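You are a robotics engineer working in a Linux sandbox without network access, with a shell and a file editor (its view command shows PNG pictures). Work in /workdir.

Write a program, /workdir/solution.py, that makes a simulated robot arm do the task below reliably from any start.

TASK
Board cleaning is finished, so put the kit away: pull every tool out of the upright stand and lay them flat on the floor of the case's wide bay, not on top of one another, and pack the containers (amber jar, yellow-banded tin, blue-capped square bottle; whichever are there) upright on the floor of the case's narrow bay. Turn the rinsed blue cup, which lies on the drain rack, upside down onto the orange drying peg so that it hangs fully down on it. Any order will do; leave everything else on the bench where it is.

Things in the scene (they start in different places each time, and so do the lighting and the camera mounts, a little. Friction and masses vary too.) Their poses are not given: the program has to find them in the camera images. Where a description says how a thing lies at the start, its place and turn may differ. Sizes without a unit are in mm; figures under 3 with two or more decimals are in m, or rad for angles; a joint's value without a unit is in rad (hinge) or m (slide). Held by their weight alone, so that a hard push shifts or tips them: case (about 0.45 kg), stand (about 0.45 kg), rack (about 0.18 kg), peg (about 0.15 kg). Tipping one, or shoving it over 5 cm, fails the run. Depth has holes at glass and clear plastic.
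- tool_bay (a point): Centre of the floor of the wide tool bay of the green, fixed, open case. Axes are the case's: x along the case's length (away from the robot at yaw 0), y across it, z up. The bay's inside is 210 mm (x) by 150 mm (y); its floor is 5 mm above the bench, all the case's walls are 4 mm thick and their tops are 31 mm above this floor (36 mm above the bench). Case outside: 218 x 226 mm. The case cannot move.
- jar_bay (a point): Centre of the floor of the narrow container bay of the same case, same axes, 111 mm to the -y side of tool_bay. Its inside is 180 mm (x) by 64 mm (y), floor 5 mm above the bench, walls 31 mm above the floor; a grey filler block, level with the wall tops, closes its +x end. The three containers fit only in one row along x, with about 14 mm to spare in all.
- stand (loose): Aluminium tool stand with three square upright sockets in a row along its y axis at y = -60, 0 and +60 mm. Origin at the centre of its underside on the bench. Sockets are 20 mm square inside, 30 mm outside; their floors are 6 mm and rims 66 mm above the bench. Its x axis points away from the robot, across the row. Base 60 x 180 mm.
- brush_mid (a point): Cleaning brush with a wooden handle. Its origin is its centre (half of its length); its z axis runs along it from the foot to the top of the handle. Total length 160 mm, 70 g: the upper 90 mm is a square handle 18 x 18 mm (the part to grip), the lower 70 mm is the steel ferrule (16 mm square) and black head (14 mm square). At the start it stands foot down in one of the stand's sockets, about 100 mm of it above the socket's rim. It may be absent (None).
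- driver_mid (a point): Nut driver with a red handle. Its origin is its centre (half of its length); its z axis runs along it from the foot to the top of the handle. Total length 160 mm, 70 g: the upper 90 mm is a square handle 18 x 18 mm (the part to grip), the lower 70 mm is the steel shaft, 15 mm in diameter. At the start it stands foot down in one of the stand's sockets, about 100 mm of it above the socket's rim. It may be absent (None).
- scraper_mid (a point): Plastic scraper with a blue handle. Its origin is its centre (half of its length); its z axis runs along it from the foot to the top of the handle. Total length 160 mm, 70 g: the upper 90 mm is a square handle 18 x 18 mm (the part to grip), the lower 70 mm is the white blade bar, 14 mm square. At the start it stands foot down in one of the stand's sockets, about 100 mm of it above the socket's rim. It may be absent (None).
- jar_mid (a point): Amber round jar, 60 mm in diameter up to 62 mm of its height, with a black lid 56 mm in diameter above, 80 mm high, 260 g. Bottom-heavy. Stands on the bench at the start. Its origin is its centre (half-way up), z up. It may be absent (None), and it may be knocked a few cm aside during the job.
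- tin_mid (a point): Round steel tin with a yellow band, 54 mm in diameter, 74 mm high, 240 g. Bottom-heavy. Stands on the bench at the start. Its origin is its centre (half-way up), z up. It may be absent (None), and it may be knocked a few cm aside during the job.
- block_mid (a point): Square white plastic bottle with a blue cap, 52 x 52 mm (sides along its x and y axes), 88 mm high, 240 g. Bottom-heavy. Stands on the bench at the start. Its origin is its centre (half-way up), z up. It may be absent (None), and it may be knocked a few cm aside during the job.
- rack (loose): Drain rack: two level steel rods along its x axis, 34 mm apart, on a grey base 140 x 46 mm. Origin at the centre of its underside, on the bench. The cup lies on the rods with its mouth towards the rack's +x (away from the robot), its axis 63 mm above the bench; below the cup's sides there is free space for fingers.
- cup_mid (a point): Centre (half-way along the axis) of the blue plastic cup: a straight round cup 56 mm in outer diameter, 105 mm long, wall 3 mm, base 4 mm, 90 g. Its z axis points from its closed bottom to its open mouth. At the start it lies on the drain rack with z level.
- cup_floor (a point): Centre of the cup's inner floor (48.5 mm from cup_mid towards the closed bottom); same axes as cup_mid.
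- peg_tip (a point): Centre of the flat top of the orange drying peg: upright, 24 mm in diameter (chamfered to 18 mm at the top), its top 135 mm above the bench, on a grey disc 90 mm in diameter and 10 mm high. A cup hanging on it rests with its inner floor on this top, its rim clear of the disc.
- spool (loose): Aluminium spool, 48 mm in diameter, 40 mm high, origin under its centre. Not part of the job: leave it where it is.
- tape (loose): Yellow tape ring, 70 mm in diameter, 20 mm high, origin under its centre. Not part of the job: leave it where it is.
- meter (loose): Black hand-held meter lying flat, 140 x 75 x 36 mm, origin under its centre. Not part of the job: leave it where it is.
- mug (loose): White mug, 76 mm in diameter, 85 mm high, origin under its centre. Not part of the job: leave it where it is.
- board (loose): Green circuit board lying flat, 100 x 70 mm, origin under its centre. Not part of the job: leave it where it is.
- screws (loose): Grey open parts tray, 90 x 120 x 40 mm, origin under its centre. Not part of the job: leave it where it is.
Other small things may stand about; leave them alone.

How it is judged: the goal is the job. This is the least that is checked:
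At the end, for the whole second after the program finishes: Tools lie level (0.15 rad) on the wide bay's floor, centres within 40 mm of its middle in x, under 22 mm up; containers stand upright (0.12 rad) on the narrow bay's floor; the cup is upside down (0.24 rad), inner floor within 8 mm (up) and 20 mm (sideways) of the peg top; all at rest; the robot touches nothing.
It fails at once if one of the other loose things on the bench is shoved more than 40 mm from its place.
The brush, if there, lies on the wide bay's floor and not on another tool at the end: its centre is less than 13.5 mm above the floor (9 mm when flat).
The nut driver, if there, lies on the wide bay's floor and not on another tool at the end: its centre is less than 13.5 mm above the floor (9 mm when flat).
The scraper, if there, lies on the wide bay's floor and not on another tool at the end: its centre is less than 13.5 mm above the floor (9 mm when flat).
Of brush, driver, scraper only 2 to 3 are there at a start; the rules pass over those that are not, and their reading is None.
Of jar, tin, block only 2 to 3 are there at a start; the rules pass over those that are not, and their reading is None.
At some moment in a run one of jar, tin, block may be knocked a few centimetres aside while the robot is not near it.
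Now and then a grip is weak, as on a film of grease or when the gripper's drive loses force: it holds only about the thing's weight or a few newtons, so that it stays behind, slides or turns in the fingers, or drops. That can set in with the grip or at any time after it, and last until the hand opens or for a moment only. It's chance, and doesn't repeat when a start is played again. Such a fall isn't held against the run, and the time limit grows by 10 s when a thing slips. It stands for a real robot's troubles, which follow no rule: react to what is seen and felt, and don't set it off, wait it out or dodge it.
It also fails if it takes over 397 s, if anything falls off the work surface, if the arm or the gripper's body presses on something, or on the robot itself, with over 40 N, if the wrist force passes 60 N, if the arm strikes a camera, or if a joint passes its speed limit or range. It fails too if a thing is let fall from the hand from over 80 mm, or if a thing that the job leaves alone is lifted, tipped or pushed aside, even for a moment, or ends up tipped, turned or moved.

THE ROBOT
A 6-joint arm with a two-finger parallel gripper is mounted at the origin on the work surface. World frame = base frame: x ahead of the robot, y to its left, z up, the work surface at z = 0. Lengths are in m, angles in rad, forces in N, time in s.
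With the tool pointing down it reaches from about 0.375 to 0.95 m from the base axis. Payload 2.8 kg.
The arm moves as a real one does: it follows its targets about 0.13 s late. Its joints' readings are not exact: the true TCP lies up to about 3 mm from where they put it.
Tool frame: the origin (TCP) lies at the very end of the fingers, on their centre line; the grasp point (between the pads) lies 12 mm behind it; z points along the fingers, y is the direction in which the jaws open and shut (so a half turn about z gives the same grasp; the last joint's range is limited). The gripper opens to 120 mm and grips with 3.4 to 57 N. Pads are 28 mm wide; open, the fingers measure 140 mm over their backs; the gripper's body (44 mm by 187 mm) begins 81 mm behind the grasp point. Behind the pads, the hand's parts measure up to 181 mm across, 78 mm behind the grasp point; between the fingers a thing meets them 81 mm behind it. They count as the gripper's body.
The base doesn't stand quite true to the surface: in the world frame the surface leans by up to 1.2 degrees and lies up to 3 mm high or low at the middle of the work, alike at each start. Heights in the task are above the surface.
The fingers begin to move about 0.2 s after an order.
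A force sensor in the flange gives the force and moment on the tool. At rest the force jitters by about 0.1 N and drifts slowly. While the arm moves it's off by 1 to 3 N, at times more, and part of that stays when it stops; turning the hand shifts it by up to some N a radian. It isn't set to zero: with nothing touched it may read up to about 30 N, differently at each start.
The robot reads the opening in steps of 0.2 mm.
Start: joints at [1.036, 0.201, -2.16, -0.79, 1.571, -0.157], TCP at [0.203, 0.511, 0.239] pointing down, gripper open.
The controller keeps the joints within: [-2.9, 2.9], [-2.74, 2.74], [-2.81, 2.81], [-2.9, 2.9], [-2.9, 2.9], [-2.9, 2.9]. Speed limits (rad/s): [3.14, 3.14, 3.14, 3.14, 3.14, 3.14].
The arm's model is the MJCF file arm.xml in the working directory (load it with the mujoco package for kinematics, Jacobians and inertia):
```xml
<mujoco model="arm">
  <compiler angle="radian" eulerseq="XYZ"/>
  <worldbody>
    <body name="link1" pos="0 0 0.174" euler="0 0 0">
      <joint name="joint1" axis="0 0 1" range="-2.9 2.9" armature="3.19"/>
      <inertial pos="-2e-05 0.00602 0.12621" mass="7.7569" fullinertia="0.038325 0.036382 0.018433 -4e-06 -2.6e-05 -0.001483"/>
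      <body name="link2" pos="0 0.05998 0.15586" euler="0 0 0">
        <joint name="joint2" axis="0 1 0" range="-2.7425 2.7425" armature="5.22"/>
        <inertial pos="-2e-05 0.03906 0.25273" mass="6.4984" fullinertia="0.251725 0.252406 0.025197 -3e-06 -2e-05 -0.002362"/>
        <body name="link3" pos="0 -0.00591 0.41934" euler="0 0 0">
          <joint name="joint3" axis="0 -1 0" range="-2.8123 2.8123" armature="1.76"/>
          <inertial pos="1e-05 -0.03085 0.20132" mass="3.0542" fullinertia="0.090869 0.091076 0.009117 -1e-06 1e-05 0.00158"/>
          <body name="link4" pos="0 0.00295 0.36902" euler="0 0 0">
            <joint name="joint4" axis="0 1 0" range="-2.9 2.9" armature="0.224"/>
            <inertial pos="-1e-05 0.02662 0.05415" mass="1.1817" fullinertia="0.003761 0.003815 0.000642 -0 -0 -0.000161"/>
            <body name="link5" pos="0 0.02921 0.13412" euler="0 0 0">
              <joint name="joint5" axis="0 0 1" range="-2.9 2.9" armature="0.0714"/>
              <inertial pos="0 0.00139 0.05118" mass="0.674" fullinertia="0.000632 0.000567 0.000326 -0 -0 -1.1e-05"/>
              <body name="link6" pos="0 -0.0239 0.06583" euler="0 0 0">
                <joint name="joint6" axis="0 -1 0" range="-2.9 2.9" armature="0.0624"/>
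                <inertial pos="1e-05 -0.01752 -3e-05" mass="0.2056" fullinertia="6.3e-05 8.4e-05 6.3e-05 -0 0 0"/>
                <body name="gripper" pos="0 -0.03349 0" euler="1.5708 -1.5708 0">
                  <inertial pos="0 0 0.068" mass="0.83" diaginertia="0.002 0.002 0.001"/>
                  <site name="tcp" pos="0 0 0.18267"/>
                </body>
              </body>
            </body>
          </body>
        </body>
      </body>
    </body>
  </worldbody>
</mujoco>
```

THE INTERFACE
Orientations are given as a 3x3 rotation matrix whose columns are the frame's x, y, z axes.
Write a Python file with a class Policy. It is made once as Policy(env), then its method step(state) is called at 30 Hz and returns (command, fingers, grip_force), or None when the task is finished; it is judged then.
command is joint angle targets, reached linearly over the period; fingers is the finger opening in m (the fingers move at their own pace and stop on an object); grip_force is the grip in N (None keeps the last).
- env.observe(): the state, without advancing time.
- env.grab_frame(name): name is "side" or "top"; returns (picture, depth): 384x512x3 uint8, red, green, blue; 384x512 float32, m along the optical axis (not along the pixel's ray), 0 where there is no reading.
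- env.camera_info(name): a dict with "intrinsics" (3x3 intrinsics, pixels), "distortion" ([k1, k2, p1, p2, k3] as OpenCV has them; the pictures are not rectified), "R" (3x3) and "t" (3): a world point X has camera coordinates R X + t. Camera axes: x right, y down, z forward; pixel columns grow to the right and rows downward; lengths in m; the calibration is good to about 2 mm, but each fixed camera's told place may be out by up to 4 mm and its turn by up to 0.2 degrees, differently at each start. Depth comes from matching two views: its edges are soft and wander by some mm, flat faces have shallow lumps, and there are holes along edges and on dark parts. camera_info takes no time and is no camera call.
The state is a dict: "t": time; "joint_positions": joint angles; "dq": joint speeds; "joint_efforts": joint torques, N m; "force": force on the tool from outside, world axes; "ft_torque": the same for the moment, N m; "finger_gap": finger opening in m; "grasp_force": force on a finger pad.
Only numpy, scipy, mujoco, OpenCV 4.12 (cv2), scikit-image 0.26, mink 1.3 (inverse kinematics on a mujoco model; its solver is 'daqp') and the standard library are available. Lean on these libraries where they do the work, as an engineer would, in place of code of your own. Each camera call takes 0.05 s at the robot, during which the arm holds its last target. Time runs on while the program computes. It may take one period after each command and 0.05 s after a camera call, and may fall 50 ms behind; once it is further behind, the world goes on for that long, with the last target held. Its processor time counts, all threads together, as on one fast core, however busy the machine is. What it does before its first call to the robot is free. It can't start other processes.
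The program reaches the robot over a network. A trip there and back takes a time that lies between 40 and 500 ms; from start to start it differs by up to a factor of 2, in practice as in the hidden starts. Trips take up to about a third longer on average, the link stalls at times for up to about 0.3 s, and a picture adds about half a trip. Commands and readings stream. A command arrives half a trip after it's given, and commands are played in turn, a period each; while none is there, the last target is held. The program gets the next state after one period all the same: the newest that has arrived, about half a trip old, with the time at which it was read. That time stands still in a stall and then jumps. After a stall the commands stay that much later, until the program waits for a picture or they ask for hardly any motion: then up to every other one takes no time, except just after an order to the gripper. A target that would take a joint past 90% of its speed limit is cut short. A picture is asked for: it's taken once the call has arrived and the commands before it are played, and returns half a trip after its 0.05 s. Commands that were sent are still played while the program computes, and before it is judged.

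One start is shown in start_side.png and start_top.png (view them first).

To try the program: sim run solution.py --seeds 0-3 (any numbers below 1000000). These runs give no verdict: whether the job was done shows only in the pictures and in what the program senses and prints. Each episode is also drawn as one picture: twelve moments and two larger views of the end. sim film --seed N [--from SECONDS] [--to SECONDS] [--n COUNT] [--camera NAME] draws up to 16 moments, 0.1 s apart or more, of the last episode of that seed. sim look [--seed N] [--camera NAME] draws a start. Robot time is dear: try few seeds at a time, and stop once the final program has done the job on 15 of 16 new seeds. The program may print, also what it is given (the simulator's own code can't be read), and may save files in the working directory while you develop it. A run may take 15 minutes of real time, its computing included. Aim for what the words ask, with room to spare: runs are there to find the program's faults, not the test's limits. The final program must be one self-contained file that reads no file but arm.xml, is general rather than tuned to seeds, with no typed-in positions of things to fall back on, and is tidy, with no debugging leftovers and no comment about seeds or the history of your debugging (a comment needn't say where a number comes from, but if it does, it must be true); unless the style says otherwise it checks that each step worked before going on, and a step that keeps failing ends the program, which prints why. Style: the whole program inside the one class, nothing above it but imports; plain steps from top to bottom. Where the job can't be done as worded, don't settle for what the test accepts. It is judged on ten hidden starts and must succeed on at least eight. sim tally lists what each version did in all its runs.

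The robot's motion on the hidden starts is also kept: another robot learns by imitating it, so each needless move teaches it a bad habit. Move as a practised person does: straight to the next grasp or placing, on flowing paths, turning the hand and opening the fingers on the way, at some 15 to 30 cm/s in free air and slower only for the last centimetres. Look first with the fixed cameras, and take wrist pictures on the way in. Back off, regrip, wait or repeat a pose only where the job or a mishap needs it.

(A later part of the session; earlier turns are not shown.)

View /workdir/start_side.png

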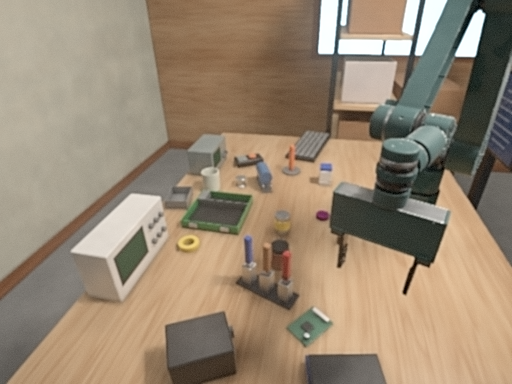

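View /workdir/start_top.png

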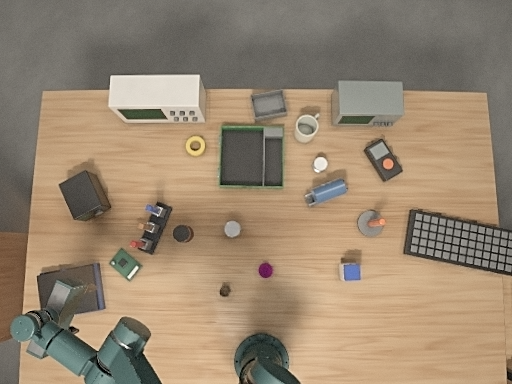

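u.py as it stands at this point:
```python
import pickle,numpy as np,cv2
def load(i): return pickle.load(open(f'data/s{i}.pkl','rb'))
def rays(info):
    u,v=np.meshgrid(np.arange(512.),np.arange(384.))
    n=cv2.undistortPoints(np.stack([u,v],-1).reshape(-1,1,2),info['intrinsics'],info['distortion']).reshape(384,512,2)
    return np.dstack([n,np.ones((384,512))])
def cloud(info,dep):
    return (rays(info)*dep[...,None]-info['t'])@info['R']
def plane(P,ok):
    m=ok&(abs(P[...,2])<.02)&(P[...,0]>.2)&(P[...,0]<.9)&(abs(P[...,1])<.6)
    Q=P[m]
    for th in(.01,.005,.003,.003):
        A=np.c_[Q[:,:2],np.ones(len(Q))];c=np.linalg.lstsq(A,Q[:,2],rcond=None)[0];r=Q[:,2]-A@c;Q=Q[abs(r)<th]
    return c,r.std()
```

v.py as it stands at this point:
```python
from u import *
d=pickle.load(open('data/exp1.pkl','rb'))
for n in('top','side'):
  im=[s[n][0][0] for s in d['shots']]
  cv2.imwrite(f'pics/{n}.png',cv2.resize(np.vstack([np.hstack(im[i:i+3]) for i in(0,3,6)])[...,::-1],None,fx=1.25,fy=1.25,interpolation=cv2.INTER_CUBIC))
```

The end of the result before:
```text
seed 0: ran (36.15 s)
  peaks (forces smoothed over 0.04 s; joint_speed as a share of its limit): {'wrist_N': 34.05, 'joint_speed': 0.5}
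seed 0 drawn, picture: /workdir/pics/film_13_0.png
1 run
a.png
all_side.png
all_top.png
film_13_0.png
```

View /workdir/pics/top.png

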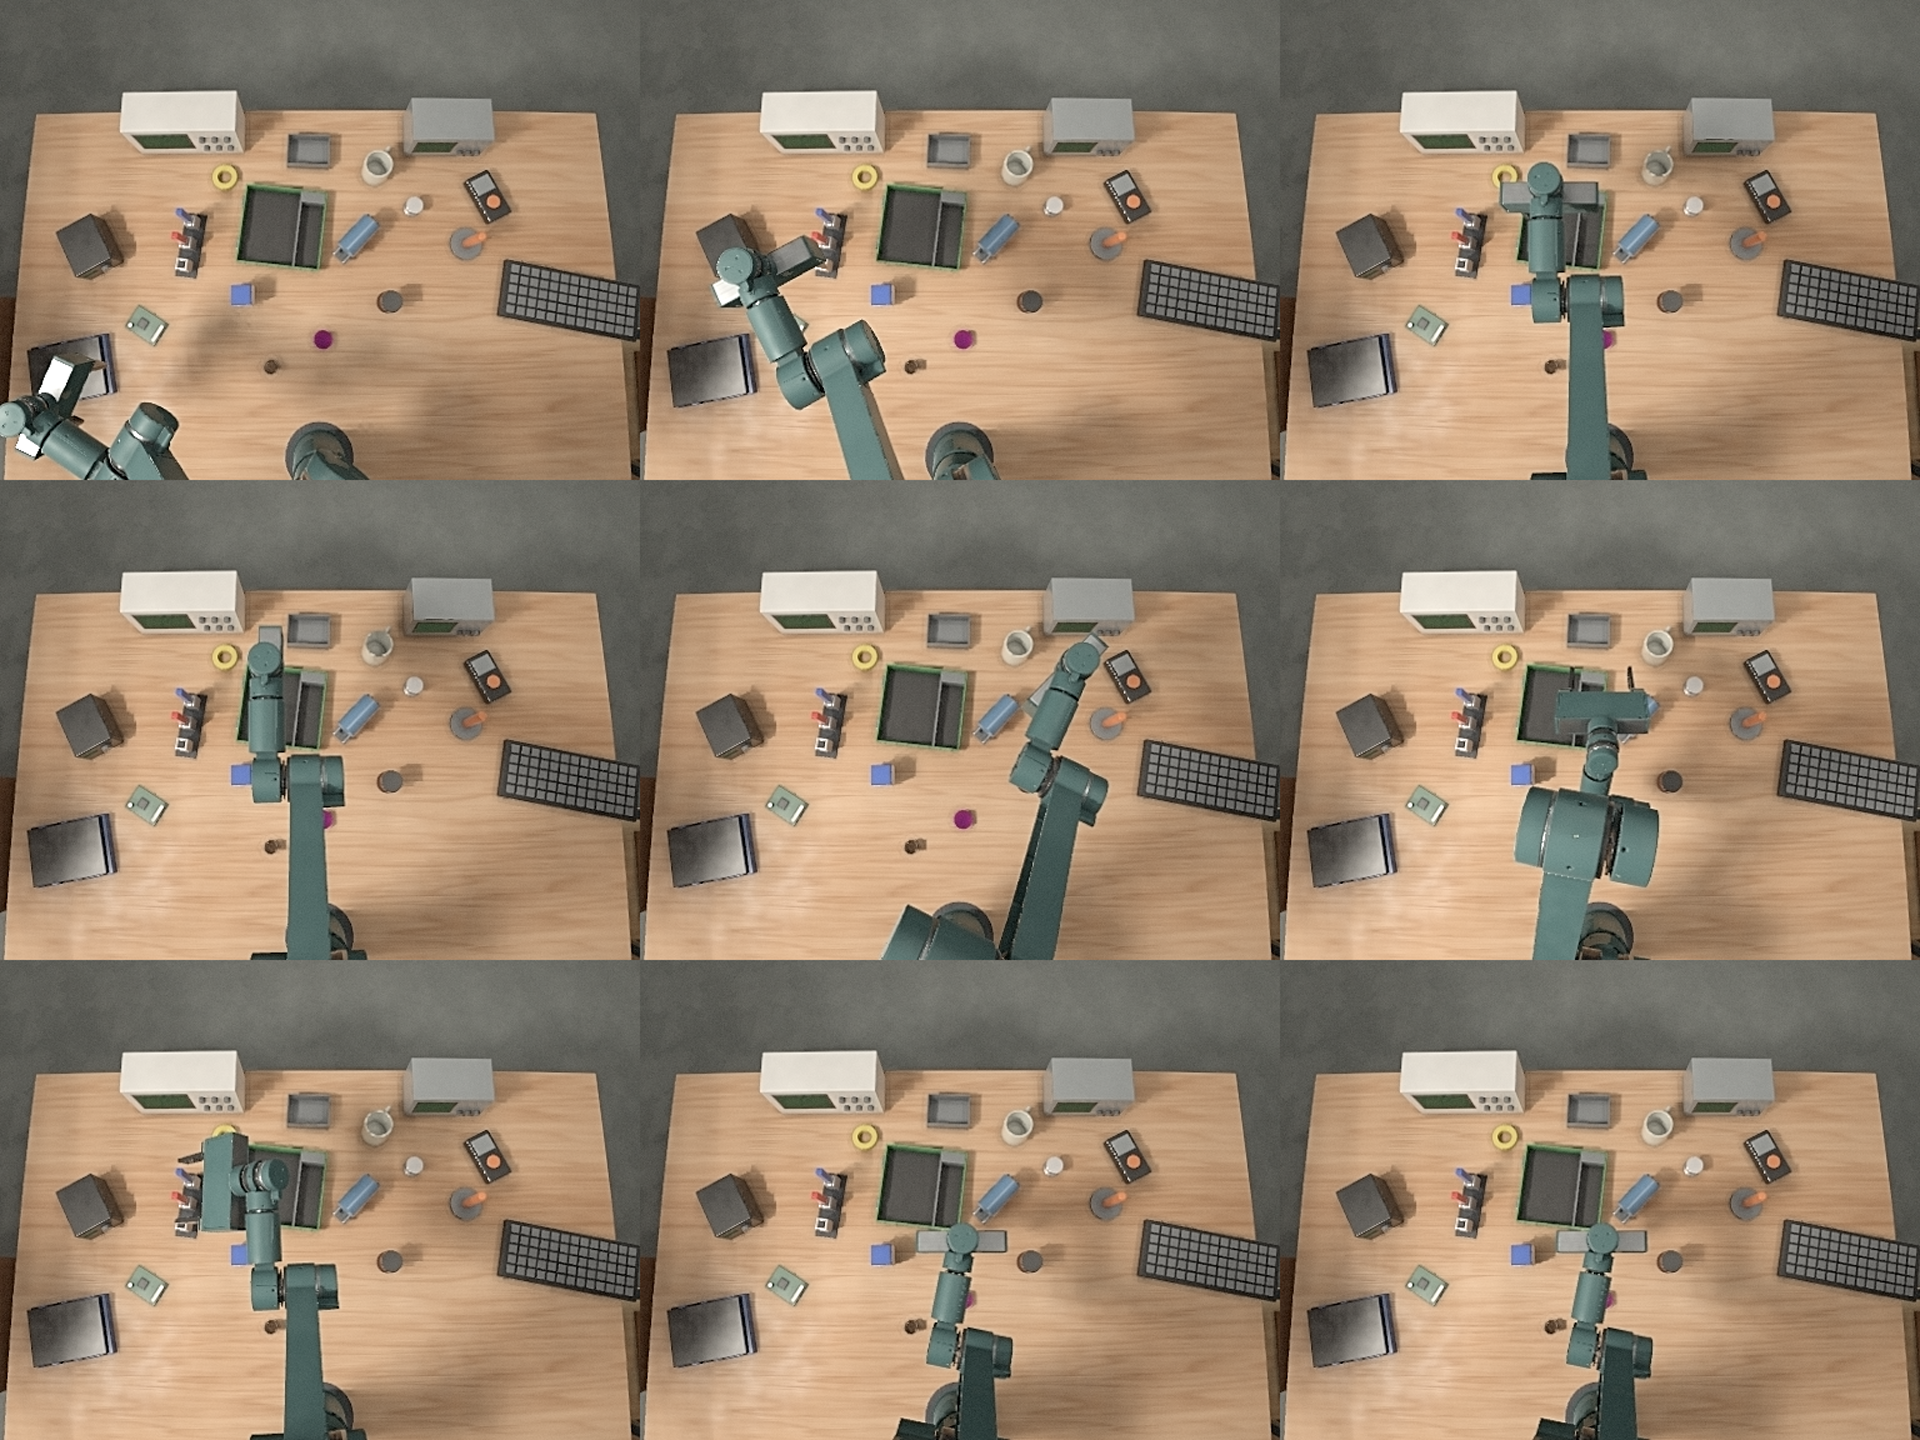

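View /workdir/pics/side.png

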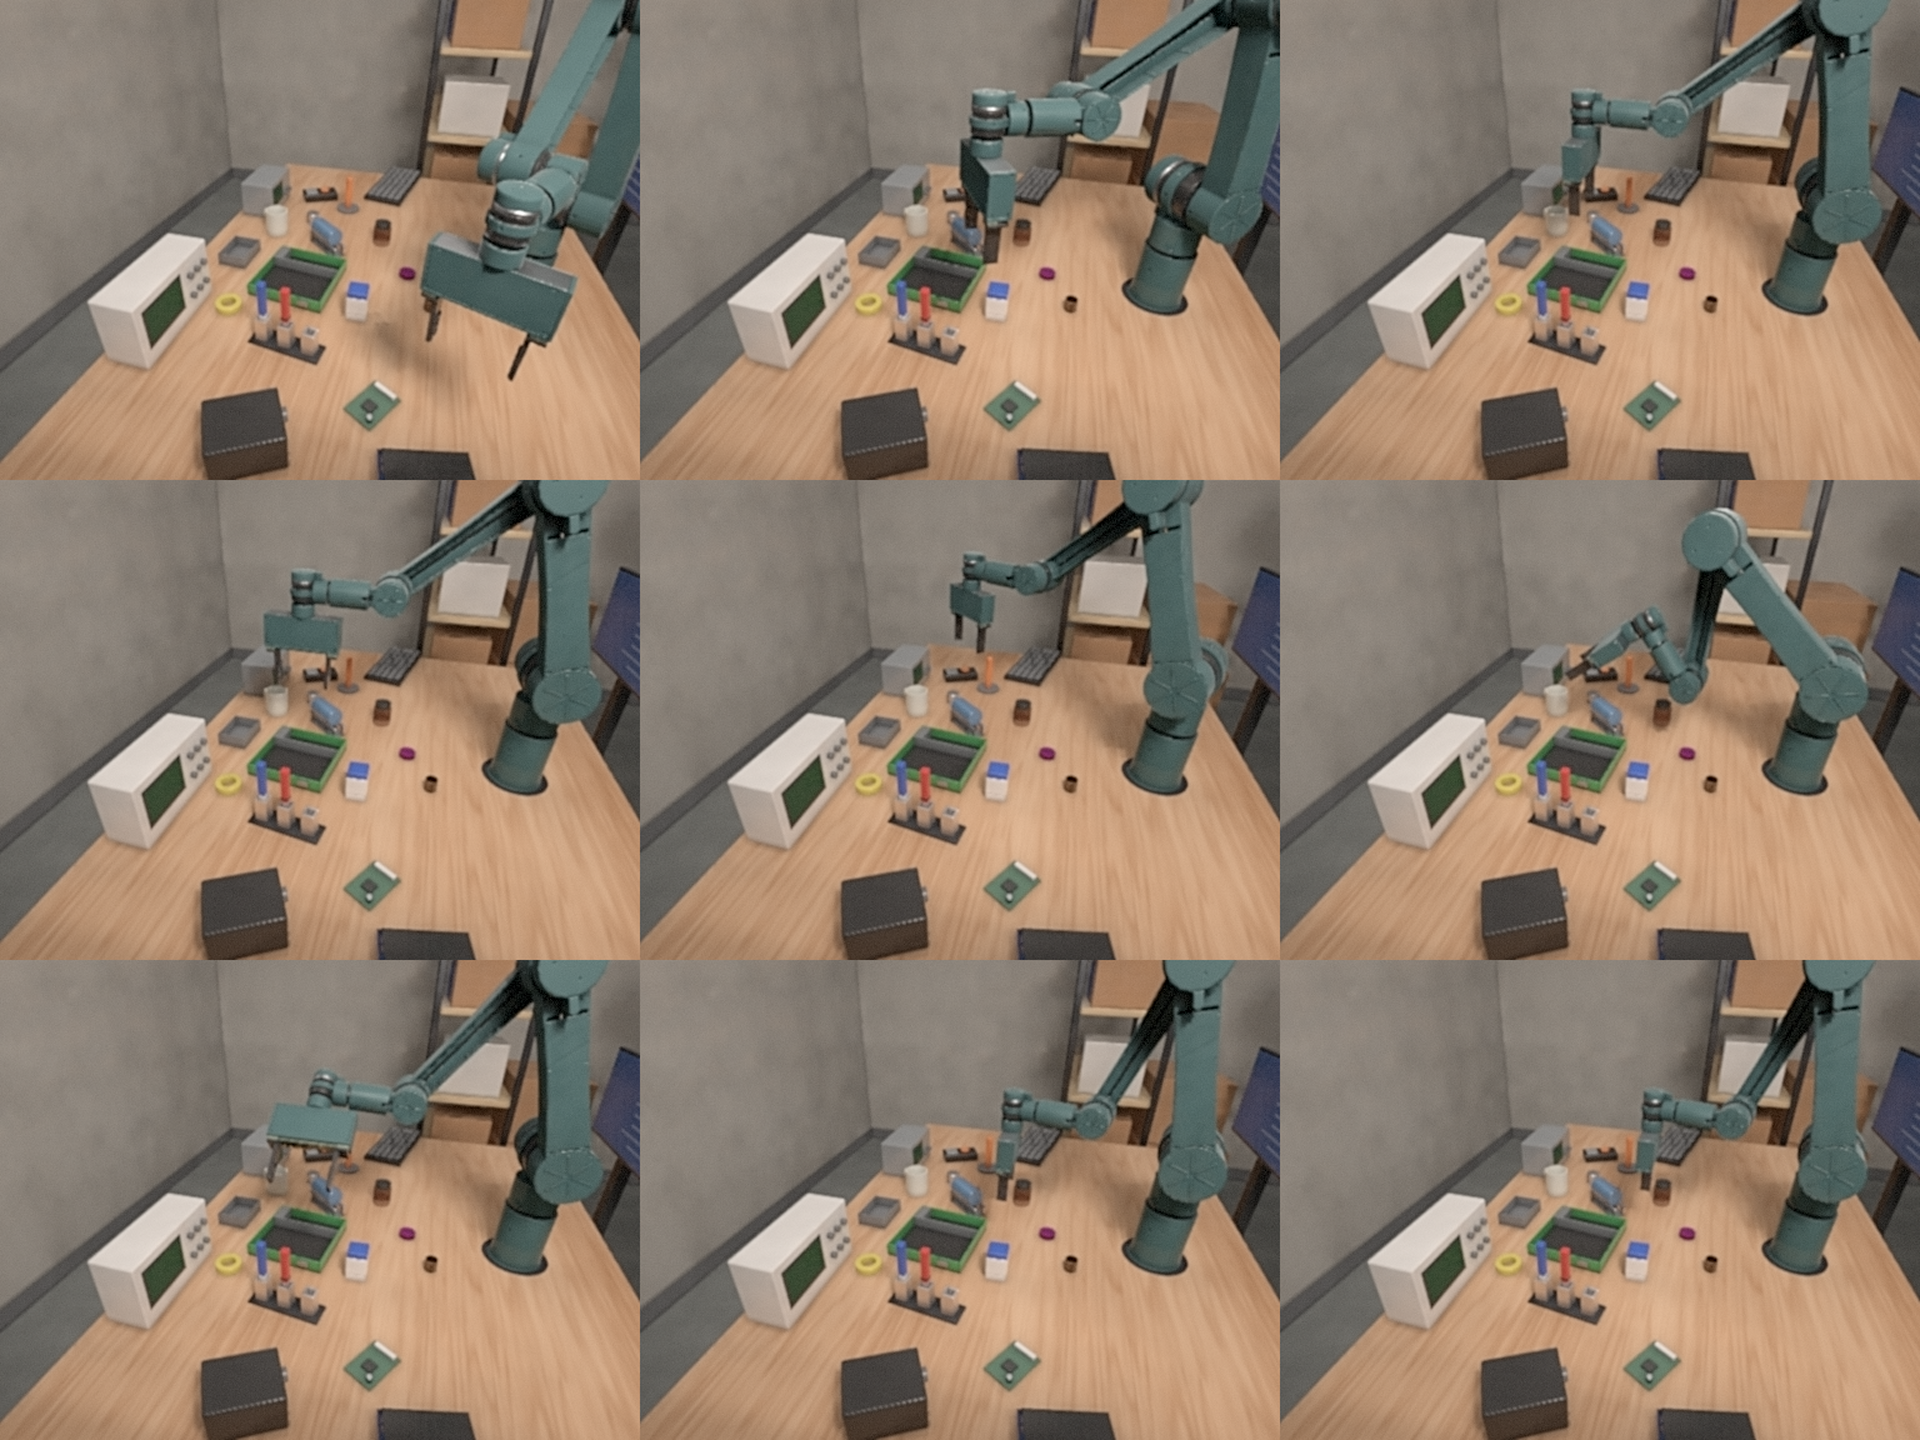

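```bash
cd /workdir; cat > v.py <<'E'
from u import *
import mujoco
d=pickle.load(open('data/exp1.pkl','rb'))
m=mujoco.MjModel.from_xml_path('arm.xml');D=mujoco.MjData(m)
def fk(q):
    D.qpos[:]=q;mujoco.mj_kinematics(m,D);return D.site_xpos[0].copy(),D.site_xmat[0].reshape(3,3).copy()
np.set_printoptions(precision=4,suppress=True,linewidth=200)
for s in d['shots']: print(fk(s['st']['joint_positions'])[0]-fk(s['qc'])[0],s['st']['force'],s['st']['ft_torque'])
L=d['log']
for i,(st,q,w,p) in enumerate(L):
    if i>len(L)-260 and i%4==0 or (w==0 and i%4==0) or (20<i<90 and i%4==0):print(i,round(st['t'],3),fk(q)[0],fk(st['joint_positions'])[0],st['force'].round(1),w,round(st['finger_gap'],4),round(st['grasp_force'],1))
# link clouds
rows=[]
for b,rng in(('tcp',.16),('link5',.16),('link4',.16),('link3',.3)):
  ims=[np.full((400,400,3),255,'uint8') for _ in range(3)]
  for s in d['shots']:
    p,R=fk(s['st']['joint_positions']);off=np.array([0,0,-.12])
    if b!='tcp': p,R=D.body(b).xpos.copy(),D.body(b).xmat.reshape(3,3).copy();off=np.array([0,0,{'link5':.03,'link4':.05,'link3':.2}[b]])
    for n in('top','side'):
        img,dep=s[n][0];P=cloud(d['info'][n],dep);k=(dep>0)&(P[...,2]>.17);Q=(P[k]-p)@R-off;c=img[k];k=(abs(Q)<rng*.99).all(1);Q=Q[k];c=c[k]
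        for im,(a,e) in zip(ims,((0,1),(0,2),(1,2))):
            im[(200-Q[:,e]/rng*200).astype(int),(200+Q[:,a]/rng*200).astype(int)]=(0,0,200) if n=='top' else (200,0,0)
  for im in ims:
    for g in np.arange(-.3,.31,.05):
        x=int(200+g/rng*200);cv2.line(im,(x,0),(x,399),(0,180,0));cv2.line(im,(0,x),(399,x),(0,180,0))
  rows.append(np.hstack(ims))
cv2.imwrite('pics/a.png',np.vstack(rows))
E
python v.py
```

View /workdir/pics/a.png

```text
[-0.  0.  0.] [  4.5034   8.6424 -14.9069] [ 0.2095 -0.2536 -0.0799]
[-0.0002  0.0002 -0.    ] [  8.3946   6.3552 -14.8305] [ 0.0797 -0.306  -0.0954]
[-0.      0.0003  0.0001] [  9.9571   3.4913 -14.8257] [-0.0077 -0.3083 -0.0848]
[ 0.     -0.0003  0.0001] [  1.5755   9.2592 -14.7339] [ 0.2679 -0.1826 -0.0815]
[0.0001 0.0003 0.0001] [  7.1954   8.122  -14.7843] [ 0.1563 -0.3217 -0.0969]
[ 0.0003 -0.0001  0.0005] [ 8.1593  2.7519 -8.8198] [-0.0465  0.7456  0.0155]
[-0.     -0.0001 -0.    ] [ 1.6045  6.7393 -8.9402] [-0.7891 -0.1158 -0.1024]
[0. 0. 0.] [ 10.4467   3.4152 -14.5603] [-0.0184 -0.312  -0.091 ]
[-0.  0.  0.] [ 10.3386   3.4607 -14.7701] [-0.0305 -0.3012 -0.0932]
24 1.308 [0.2325 0.492  0.2459] [0.2028 0.5093 0.235 ] [  3.1   9.5 -15.3] 0.12 0.1199 0.0
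28 1.433 [0.251  0.4799 0.2505] [0.2106 0.5071 0.2396] [  4.3   8.6 -14.9] 0.12 0.1199 0.0
32 1.583 [0.2724 0.4659 0.2558] [0.2263 0.4995 0.2462] [  4.8   9.8 -14.6] 0.12 0.1199 0.0
36 1.708 [0.2957 0.4507 0.2616] [0.242  0.4885 0.2499] [  5.4   9.4 -14.9] 0.12 0.1199 0.0
40 1.85 [0.3202 0.4347 0.2677] [0.263  0.474  0.2547] [  6.3   9.  -14.9] 0.12 0.1199 0.0
44 1.983 [0.3448 0.4186 0.2738] [0.284  0.4581 0.2584] [  6.4   8.1 -14.8] 0.12 0.1199 0.0
48 2.125 [0.3688 0.403  0.2798] [0.3065 0.4404 0.2619] [  5.4   8.6 -15.3] 0.12 0.1199 0.0
52 2.258 [0.3913 0.3883 0.2854] [0.3312 0.4248 0.2685] [  7.2   8.6 -14.3] 0.12 0.1199 0.0
56 2.392 [0.4114 0.3752 0.2904] [0.3555 0.4089 0.2744] [  7.    7.3 -15.4] 0.12 0.1199 0.0
60 2.517 [0.4281 0.3643 0.2946] [0.3773 0.3946 0.2799] [  7.2   7.4 -15.1] 0.12 0.1199 0.0
64 2.658 [0.4407 0.3561 0.2977] [0.4    0.3799 0.2872] [  8.1   7.3 -14.8] 0.12 0.1199 0.0
68 2.775 [0.4482 0.3512 0.2996] [0.4169 0.3697 0.2939] [  8.6   7.2 -15.5] 0.12 0.1199 0.0
72 2.925 [0.45 0.35 0.3 ] [0.4343 0.3593 0.2975] [  9.5   6.5 -15.1] 0.12 0.1199 0.0
76 3.042 [0.45 0.35 0.3 ] [0.4436 0.3537 0.2989] [  8.9   6.9 -14.1] 0.12 0.1199 0.0
80 3.192 [0.45 0.35 0.3 ] [0.4492 0.3503 0.2999] [  9.    6.  -14.7] 0.12 0.1199 0.0
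84 3.325 [0.4501 0.3498 0.3   ] [0.4496 0.3501 0.2998] [  8.6   6.5 -14.6] 0.12 0.1199 0.0
88 4.025 [0.453  0.3451 0.299 ] [0.45 0.35 0.3 ] [  8.4   6.9 -14.7] 0.12 0.1199 0.0
564 23.3 [ 0.44 -0.    0.15] [0.44 0.   0.15] [ 10.6   3.5 -14.6] 0 0.1199 0.0
568 23.433 [ 0.44 -0.    0.15] [0.44 0.   0.15] [ 10.6   3.5 -14.6] 0 0.1199 0.0
572 23.567 [ 0.44 -0.    0.15] [0.44 0.   0.15] [ 10.7   3.4 -14.7] 0 0.1196 0.0
576 23.7 [ 0.44 -0.    0.15] [0.44 0.   0.15] [ 10.6   3.3 -14.3] 0 0.0914 0.0
580 23.808 [ 0.44 -0.    0.15] [0.44 0.   0.15] [ 10.3   3.4 -14.6] 0 0.0609 0.0
584 23.967 [ 0.44 -0.    0.15] [0.44 0.   0.15] [ 10.4   3.5 -14.6] 0 0.0156 0.0
588 24.058 [ 0.44 -0.    0.15] [0.44 0.   0.15] [ 10.5   3.3 -14.7] 0 0.0023 0.0
592 24.058 [ 0.44 -0.    0.15] [0.44 0.   0.15] [ 10.5   3.3 -14.7] 0 0.0023 0.0
596 24.35 [ 0.44 -0.    0.15] [0.44 0.   0.15] [ 10.7   3.5 -14.8] 0 0.0004 0.0
600 24.5 [ 0.44 -0.    0.15] [ 0.44 -0.    0.15] [ 10.6   3.2 -14.7] 0 0.0004 0.0
604 24.633 [ 0.44 -0.    0.15] [0.44 0.   0.15] [ 10.5   3.4 -14.9] 0 0.0004 0.0
608 24.767 [ 0.44 -0.    0.15] [0.44 0.   0.15] [ 10.5   3.2 -14.7] 0 0.0004 0.0
612 24.908 [ 0.44 -0.    0.15] [0.44 0.   0.15] [ 10.3   3.4 -14.6] 0 0.0004 0.0
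616 25.025 [ 0.44 -0.    0.15] [ 0.44 -0.    0.15] [ 10.7   3.4 -14.7] 0 0.0004 0.0
620 25.167 [ 0.44 -0.    0.15] [0.44 0.   0.15] [ 10.5   3.4 -14.9] 0 0.0004 0.0
624 25.3 [ 0.44 -0.    0.15] [0.44 0.   0.15] [ 10.7   3.3 -14.7] 0 0.0004 0.0
628 25.425 [ 0.44 -0.    0.15] [ 0.44 -0.    0.15] [ 10.4   3.3 -14.9] 0 0.0004 0.0
632 25.567 [ 0.44 -0.    0.15] [0.44 0.   0.15] [ 10.6   3.2 -15. ] 0 0.0004 0.0
636 26.283 [0.44   0.     0.1482] [ 0.44 -0.    0.15] [ 10.5   3.4 -14.7] 0.04 0.0004 0.0
640 26.417 [0.44   0.     0.1433] [0.44 0.   0.15] [ 10.6   3.3 -14.7] 0.04 0.0004 0.0
644 26.558 [ 0.44   -0.      0.1356] [ 0.4406 -0.0001  0.1495] [ 10.7   3.8 -14.3] 0.04 0.0024 0.0
648 26.683 [ 0.44   -0.      0.1258] [ 0.4401 -0.      0.1457] [ 10.    3.6 -14.3] 0.04 0.0308 0.0
652 26.825 [ 0.44   -0.      0.1142] [ 0.4402 -0.      0.1385] [  9.6   2.7 -14.4] 0.04 0.0395 0.0
656 26.917 [ 0.44   -0.      0.1014] [ 0.4402 -0.      0.1324] [ 10.4   3.5 -14.7] 0.04 0.0399 0.0
660 26.917 [ 0.44   -0.      0.0879] [ 0.4402 -0.      0.1324] [ 10.4   3.5 -14.7] 0.04 0.0399 0.0
664 27.208 [ 0.44   -0.      0.0741] [0.4392 0.0002 0.1134] [  9.8   3.5 -14.9] 0.04 0.04 0.0
668 27.35 [ 0.44   -0.      0.0606] [ 0.4421 -0.0004  0.1124] [ 11.    3.1 -13.5] 0.04 0.04 0.0
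672 27.492 [ 0.44   -0.      0.0478] [ 0.4409 -0.0002  0.0986] [ 10.6   3.8 -13.9] 0.04 0.04 0.0
676 27.617 [ 0.44   -0.      0.0362] [ 0.4408 -0.0002  0.0856] [ 10.3   3.6 -14.2] 0.04 0.04 0.0
680 27.742 [ 0.44   -0.      0.0264] [0.4399 0.     0.0723] [ 10.2   3.1 -14.4] 0.04 0.04 0.0
684 27.867 [ 0.44   -0.      0.0187] [0.438  0.0004 0.059 ] [ 10.3   2.6 -14.5] 0.04 0.04 0.0
688 28.008 [ 0.44   -0.      0.0138] [0.4362 0.0008 0.0449] [ 10.5   3.3 -14.7] 0.04 0.04 0.0
692 28.142 [0.44  0.    0.012] [0.4364 0.0007 0.0336] [ 10.9   3.8 -15.4] 0.04 0.04 0.0
696 28.283 [0.44  0.    0.012] [0.4367 0.0006 0.0236] [  9.8   3.5 -14.6] 0.04 0.04 0.0
700 28.417 [0.44  0.    0.012] [0.4384 0.0003 0.017 ] [  9.6   3.3 -14.2] 0.04 0.04 0.0
704 28.417 [0.44  0.    0.012] [0.4384 0.0003 0.017 ] [  9.6   3.3 -14.2] 0.04 0.04 0.0
708 28.675 [0.44   0.     0.0119] [0.4396 0.0001 0.012 ] [ 10.6   3.5 -14.4] 0.04 0.04 0.0
712 28.808 [0.44   0.     0.0115] [ 0.44   -0.      0.0122] [ 10.5   3.8 -14.3] 0.04 0.04 0.0
716 28.958 [ 0.44   -0.      0.0111] [ 0.4401 -0.      0.0122] [ 10.4   3.6 -14.6] 0.04 0.04 0.0
720 29.083 [ 0.44   -0.      0.0107] [ 0.4401 -0.      0.0121] [ 10.4   3.4 -14. ] 0.04 0.04 0.0
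724 29.217 [0.44   0.     0.0103] [ 0.4401 -0.      0.0116] [ 10.6   3.1 -14.8] 0.04 0.04 0.0
728 29.35 [ 0.44   -0.      0.0099] [ 0.44   -0.      0.0111] [ 10.5   3.4 -14. ] 0.04 0.04 0.0
732 29.467 [ 0.44   -0.      0.0095] [ 0.44   -0.      0.0107] [ 10.4   3.4 -14.3] 0.04 0.04 0.0
736 29.617 [ 0.44   -0.      0.0091] [ 0.44   -0.      0.0103] [  9.9   3.4 -14.8] 0.04 0.04 0.0
740 29.75 [0.44   0.     0.0087] [ 0.44   -0.      0.0099] [ 10.6   3.6 -14.7] 0.04 0.04 0.0
744 29.875 [0.44   0.     0.0083] [ 0.44   -0.      0.0095] [ 10.3   3.9 -14.6] 0.04 0.04 0.0
748 29.992 [0.44   0.     0.0079] [ 0.44   -0.      0.0091] [ 10.3   3.7 -14.6] 0.04 0.04 0.0
752 30.15 [ 0.44   -0.      0.0075] [ 0.44   -0.      0.0087] [ 10.2   3.2 -14.2] 0.04 0.04 0.0
756 30.15 [ 0.44   -0.      0.0071] [ 0.44   -0.      0.0087] [ 10.2   3.2 -14.2] 0.04 0.04 0.0
760 30.417 [0.44   0.     0.0067] [ 0.44   -0.      0.0079] [ 10.8   3.3 -14.6] 0.04 0.04 0.0
764 30.55 [ 0.44   -0.      0.0063] [ 0.44   -0.      0.0077] [ 10.6   2.8 -14.5] 0.04 0.04 0.0
768 30.683 [ 0.44   -0.      0.0059] [ 0.44   -0.      0.0073] [ 10.4   3.2 -14.2] 0.04 0.04 0.0
772 30.808 [0.44   0.     0.0055] [ 0.44   -0.      0.0069] [ 10.2   3.4 -13.9] 0.04 0.04 0.0
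776 30.942 [0.44   0.     0.0051] [ 0.44   -0.      0.0065] [ 10.1   2.9 -13.9] 0.04 0.04 0.0
780 31.075 [0.44   0.     0.0047] [ 0.44   -0.      0.0061] [ 10.2   3.  -14.2] 0.04 0.04 0.0
784 31.192 [0.44   0.     0.0043] [ 0.44   -0.      0.0058] [ 10.6   3.1 -14.4] 0.04 0.04 0.0
788 31.35 [ 0.44   -0.      0.0039] [ 0.44   -0.      0.0053] [ 10.6   3.2 -14.5] 0.04 0.04 0.0
792 31.483 [ 0.44   -0.      0.0035] [ 0.44   -0.      0.0049] [ 10.5   3.3 -14.2] 0.04 0.04 0.0
796 31.608 [ 0.44   -0.      0.0031] [ 0.44   -0.      0.0046] [ 10.    3.4 -13.2] 0.04 0.04 0.5
800 31.742 [0.44   0.     0.0027] [ 0.4401 -0.      0.0045] [ 7.8  3.3 -8.4] 0.04 0.04 2.9
804 31.817 [ 0.44   -0.      0.0023] [0.4401 0.     0.0045] [ 6.7  3.1 -5.1] 0.04 0.04 4.5
808 32.008 [ 0.44  -0.     0.002] [0.4401 0.     0.0044] [3.3 3.3 1.4] 0.04 0.04 7.7
812 32.15 [ 0.44  -0.     0.002] [ 0.4401 -0.      0.0044] [1.4 3.3 6.5] 0.04 0.04 10.2
816 32.283 [ 0.44  -0.     0.002] [ 0.4401 -0.      0.0044] [-0.8  3.5 11. ] 0.04 0.04 12.5
820 32.4 [ 0.44  -0.     0.002] [ 0.4401 -0.      0.0044] [-3.  4. 15.] 0.04 0.04 14.6
824 32.55 [ 0.44  -0.     0.002] [ 0.4401 -0.      0.0044] [-3.8  3.6 16.5] 0.04 0.04 15.3
828 32.683 [ 0.44   -0.      0.0021] [ 0.4401 -0.      0.0044] [-3.9  3.6 16.6] 0.04 0.04 15.3
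832 32.808 [ 0.44   -0.      0.0054] [ 0.4401 -0.      0.0044] [-3.8  4.  16.4] 0.04 0.04 15.3
836 32.958 [ 0.44   -0.      0.0122] [ 0.4401 -0.      0.0044] [-3.7  3.8 16.1] 0.04 0.04 15.3
840 33.083 [ 0.44   -0.      0.0218] [ 0.4401 -0.      0.0044] [-1.1  3.7  7.9] 0.04 0.04 10.9
844 33.217 [ 0.44   -0.      0.0334] [ 0.4417 -0.0004  0.0075] [ 10.9   3.3 -14.3] 0.04 0.04 0.0
848 33.342 [ 0.44   -0.      0.0461] [ 0.4426 -0.0005  0.0154] [ 11.    2.9 -14.7] 0.04 0.04 0.0
852 33.475 [ 0.44   -0.      0.0591] [ 0.4419 -0.0003  0.0268] [ 10.3   3.9 -14.8] 0.04 0.04 0.0
856 33.608 [ 0.44   -0.      0.0716] [ 0.4419 -0.0004  0.0391] [ 11.1   3.5 -14.6] 0.04 0.04 0.0
860 33.742 [ 0.44   -0.      0.0828] [ 0.4419 -0.0004  0.0522] [ 10.6   2.9 -15.7] 0.04 0.04 0.0
864 33.883 [ 0.44   -0.      0.0918] [ 0.4419 -0.0004  0.066 ] [ 10.6   2.5 -14.7] 0.04 0.04 0.0
868 34.008 [ 0.44   -0.      0.0978] [ 0.4419 -0.0004  0.0773] [ 10.4   3.1 -14. ] 0.04 0.04 0.0
872 34.15 [0.44 0.   0.1 ] [ 0.4418 -0.0004  0.0883] [ 11.1   3.2 -14.5] 0.04 0.04 0.0
876 34.283 [0.44 0.   0.1 ] [ 0.4411 -0.0002  0.0956] [ 10.2   3.3 -14.5] 0.04 0.04 0.0
880 34.417 [0.44 0.   0.1 ] [ 0.4407 -0.0001  0.0996] [ 10.2   2.8 -14.5] 0.04 0.04 0.0
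884 34.55 [0.44 0.   0.1 ] [ 0.4401 -0.      0.0999] [ 10.2   3.2 -14.4] 0.04 0.04 0.0
```

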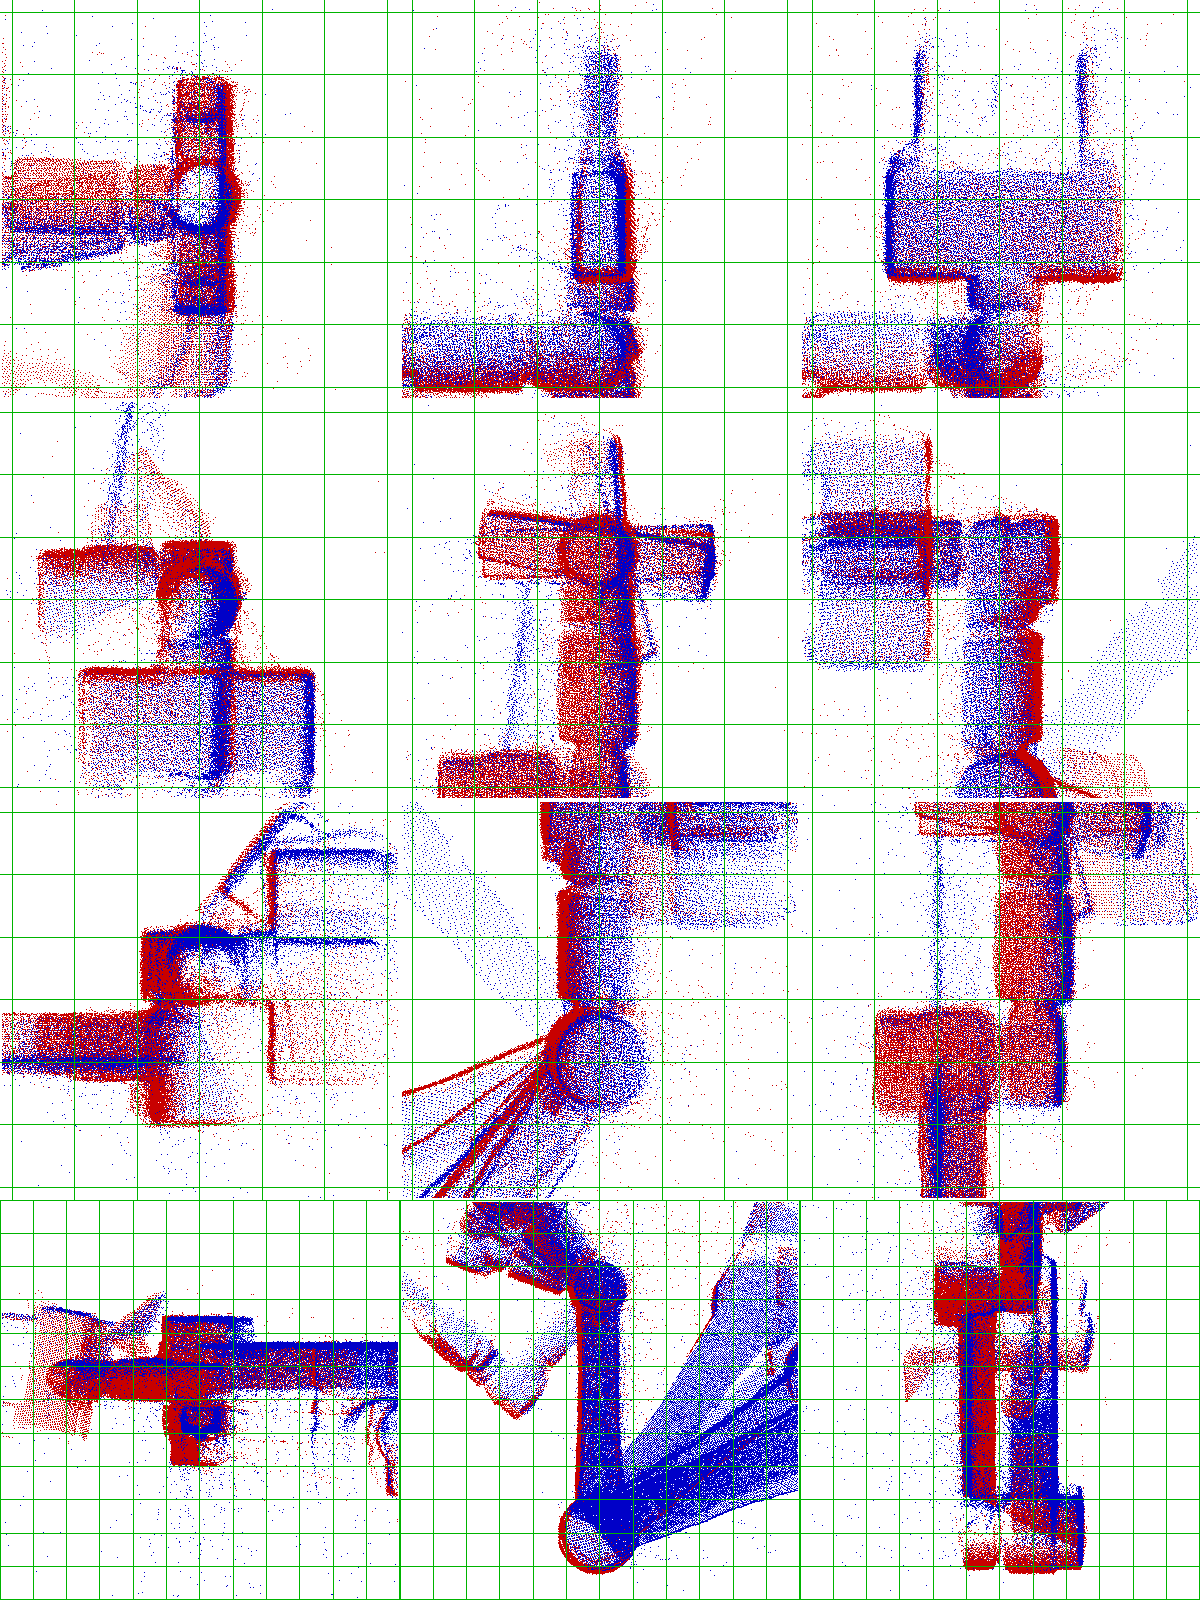

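```bash
cd /workdir; cat > v.py <<'E'
from u import *
import mujoco,itertools
d=pickle.load(open('data/exp1.pkl','rb'))
m=mujoco.MjModel.from_xml_path('arm.xml');D=mujoco.MjData(m)
def fk(q):
    D.qpos[:]=q;mujoco.mj_kinematics(m,D);return D.site_xpos[0].copy(),D.site_xmat[0].reshape(3,3).copy()
def proj(i,P): return cv2.projectPoints(np.array(P,float).reshape(-1,3),cv2.Rodrigues(i['R'])[0],i['t'],i['intrinsics'],i['distortion'])[0][:,0]
ims=[]
for n,k in(('top',1),('top',2),('top',6),('side',0),('side',2),('side',6)):
    s=d['shots'][k];p,R=fk(s['st']['joint_positions']);C=np.array(list(itertools.product((-.022,.022),(-.0935,.0935),(-.093,-.18267))))@R.T+p
    uv=proj(d['info'][n],C);c=uv.mean(0).astype(int);h=70 if k==0 else 50;z=600/2/h
    im=cv2.resize(s[n][0][0][c[1]-h:c[1]+h,max(0,c[0]-h):c[0]+h],(600,600),interpolation=cv2.INTER_CUBIC)
    for q in uv: cv2.circle(im,tuple(((q-c+h+.5)*z).astype(int)),3,(255,0,0),-1)
    ims.append(im)
cv2.imwrite('pics/a.png',np.vstack([np.hstack(ims[:3]),np.hstack(ims[3:])])[...,::-1])
d=load(3);cv2.imwrite('pics/b.png',cv2.resize(d['top'][0][0][145:265,115:385],None,fx=7,fy=7,interpolation=cv2.INTER_CUBIC)[...,::-1])
E
python v.py
```

View /workdir/pics/a.png

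View /workdir/pics/b.png

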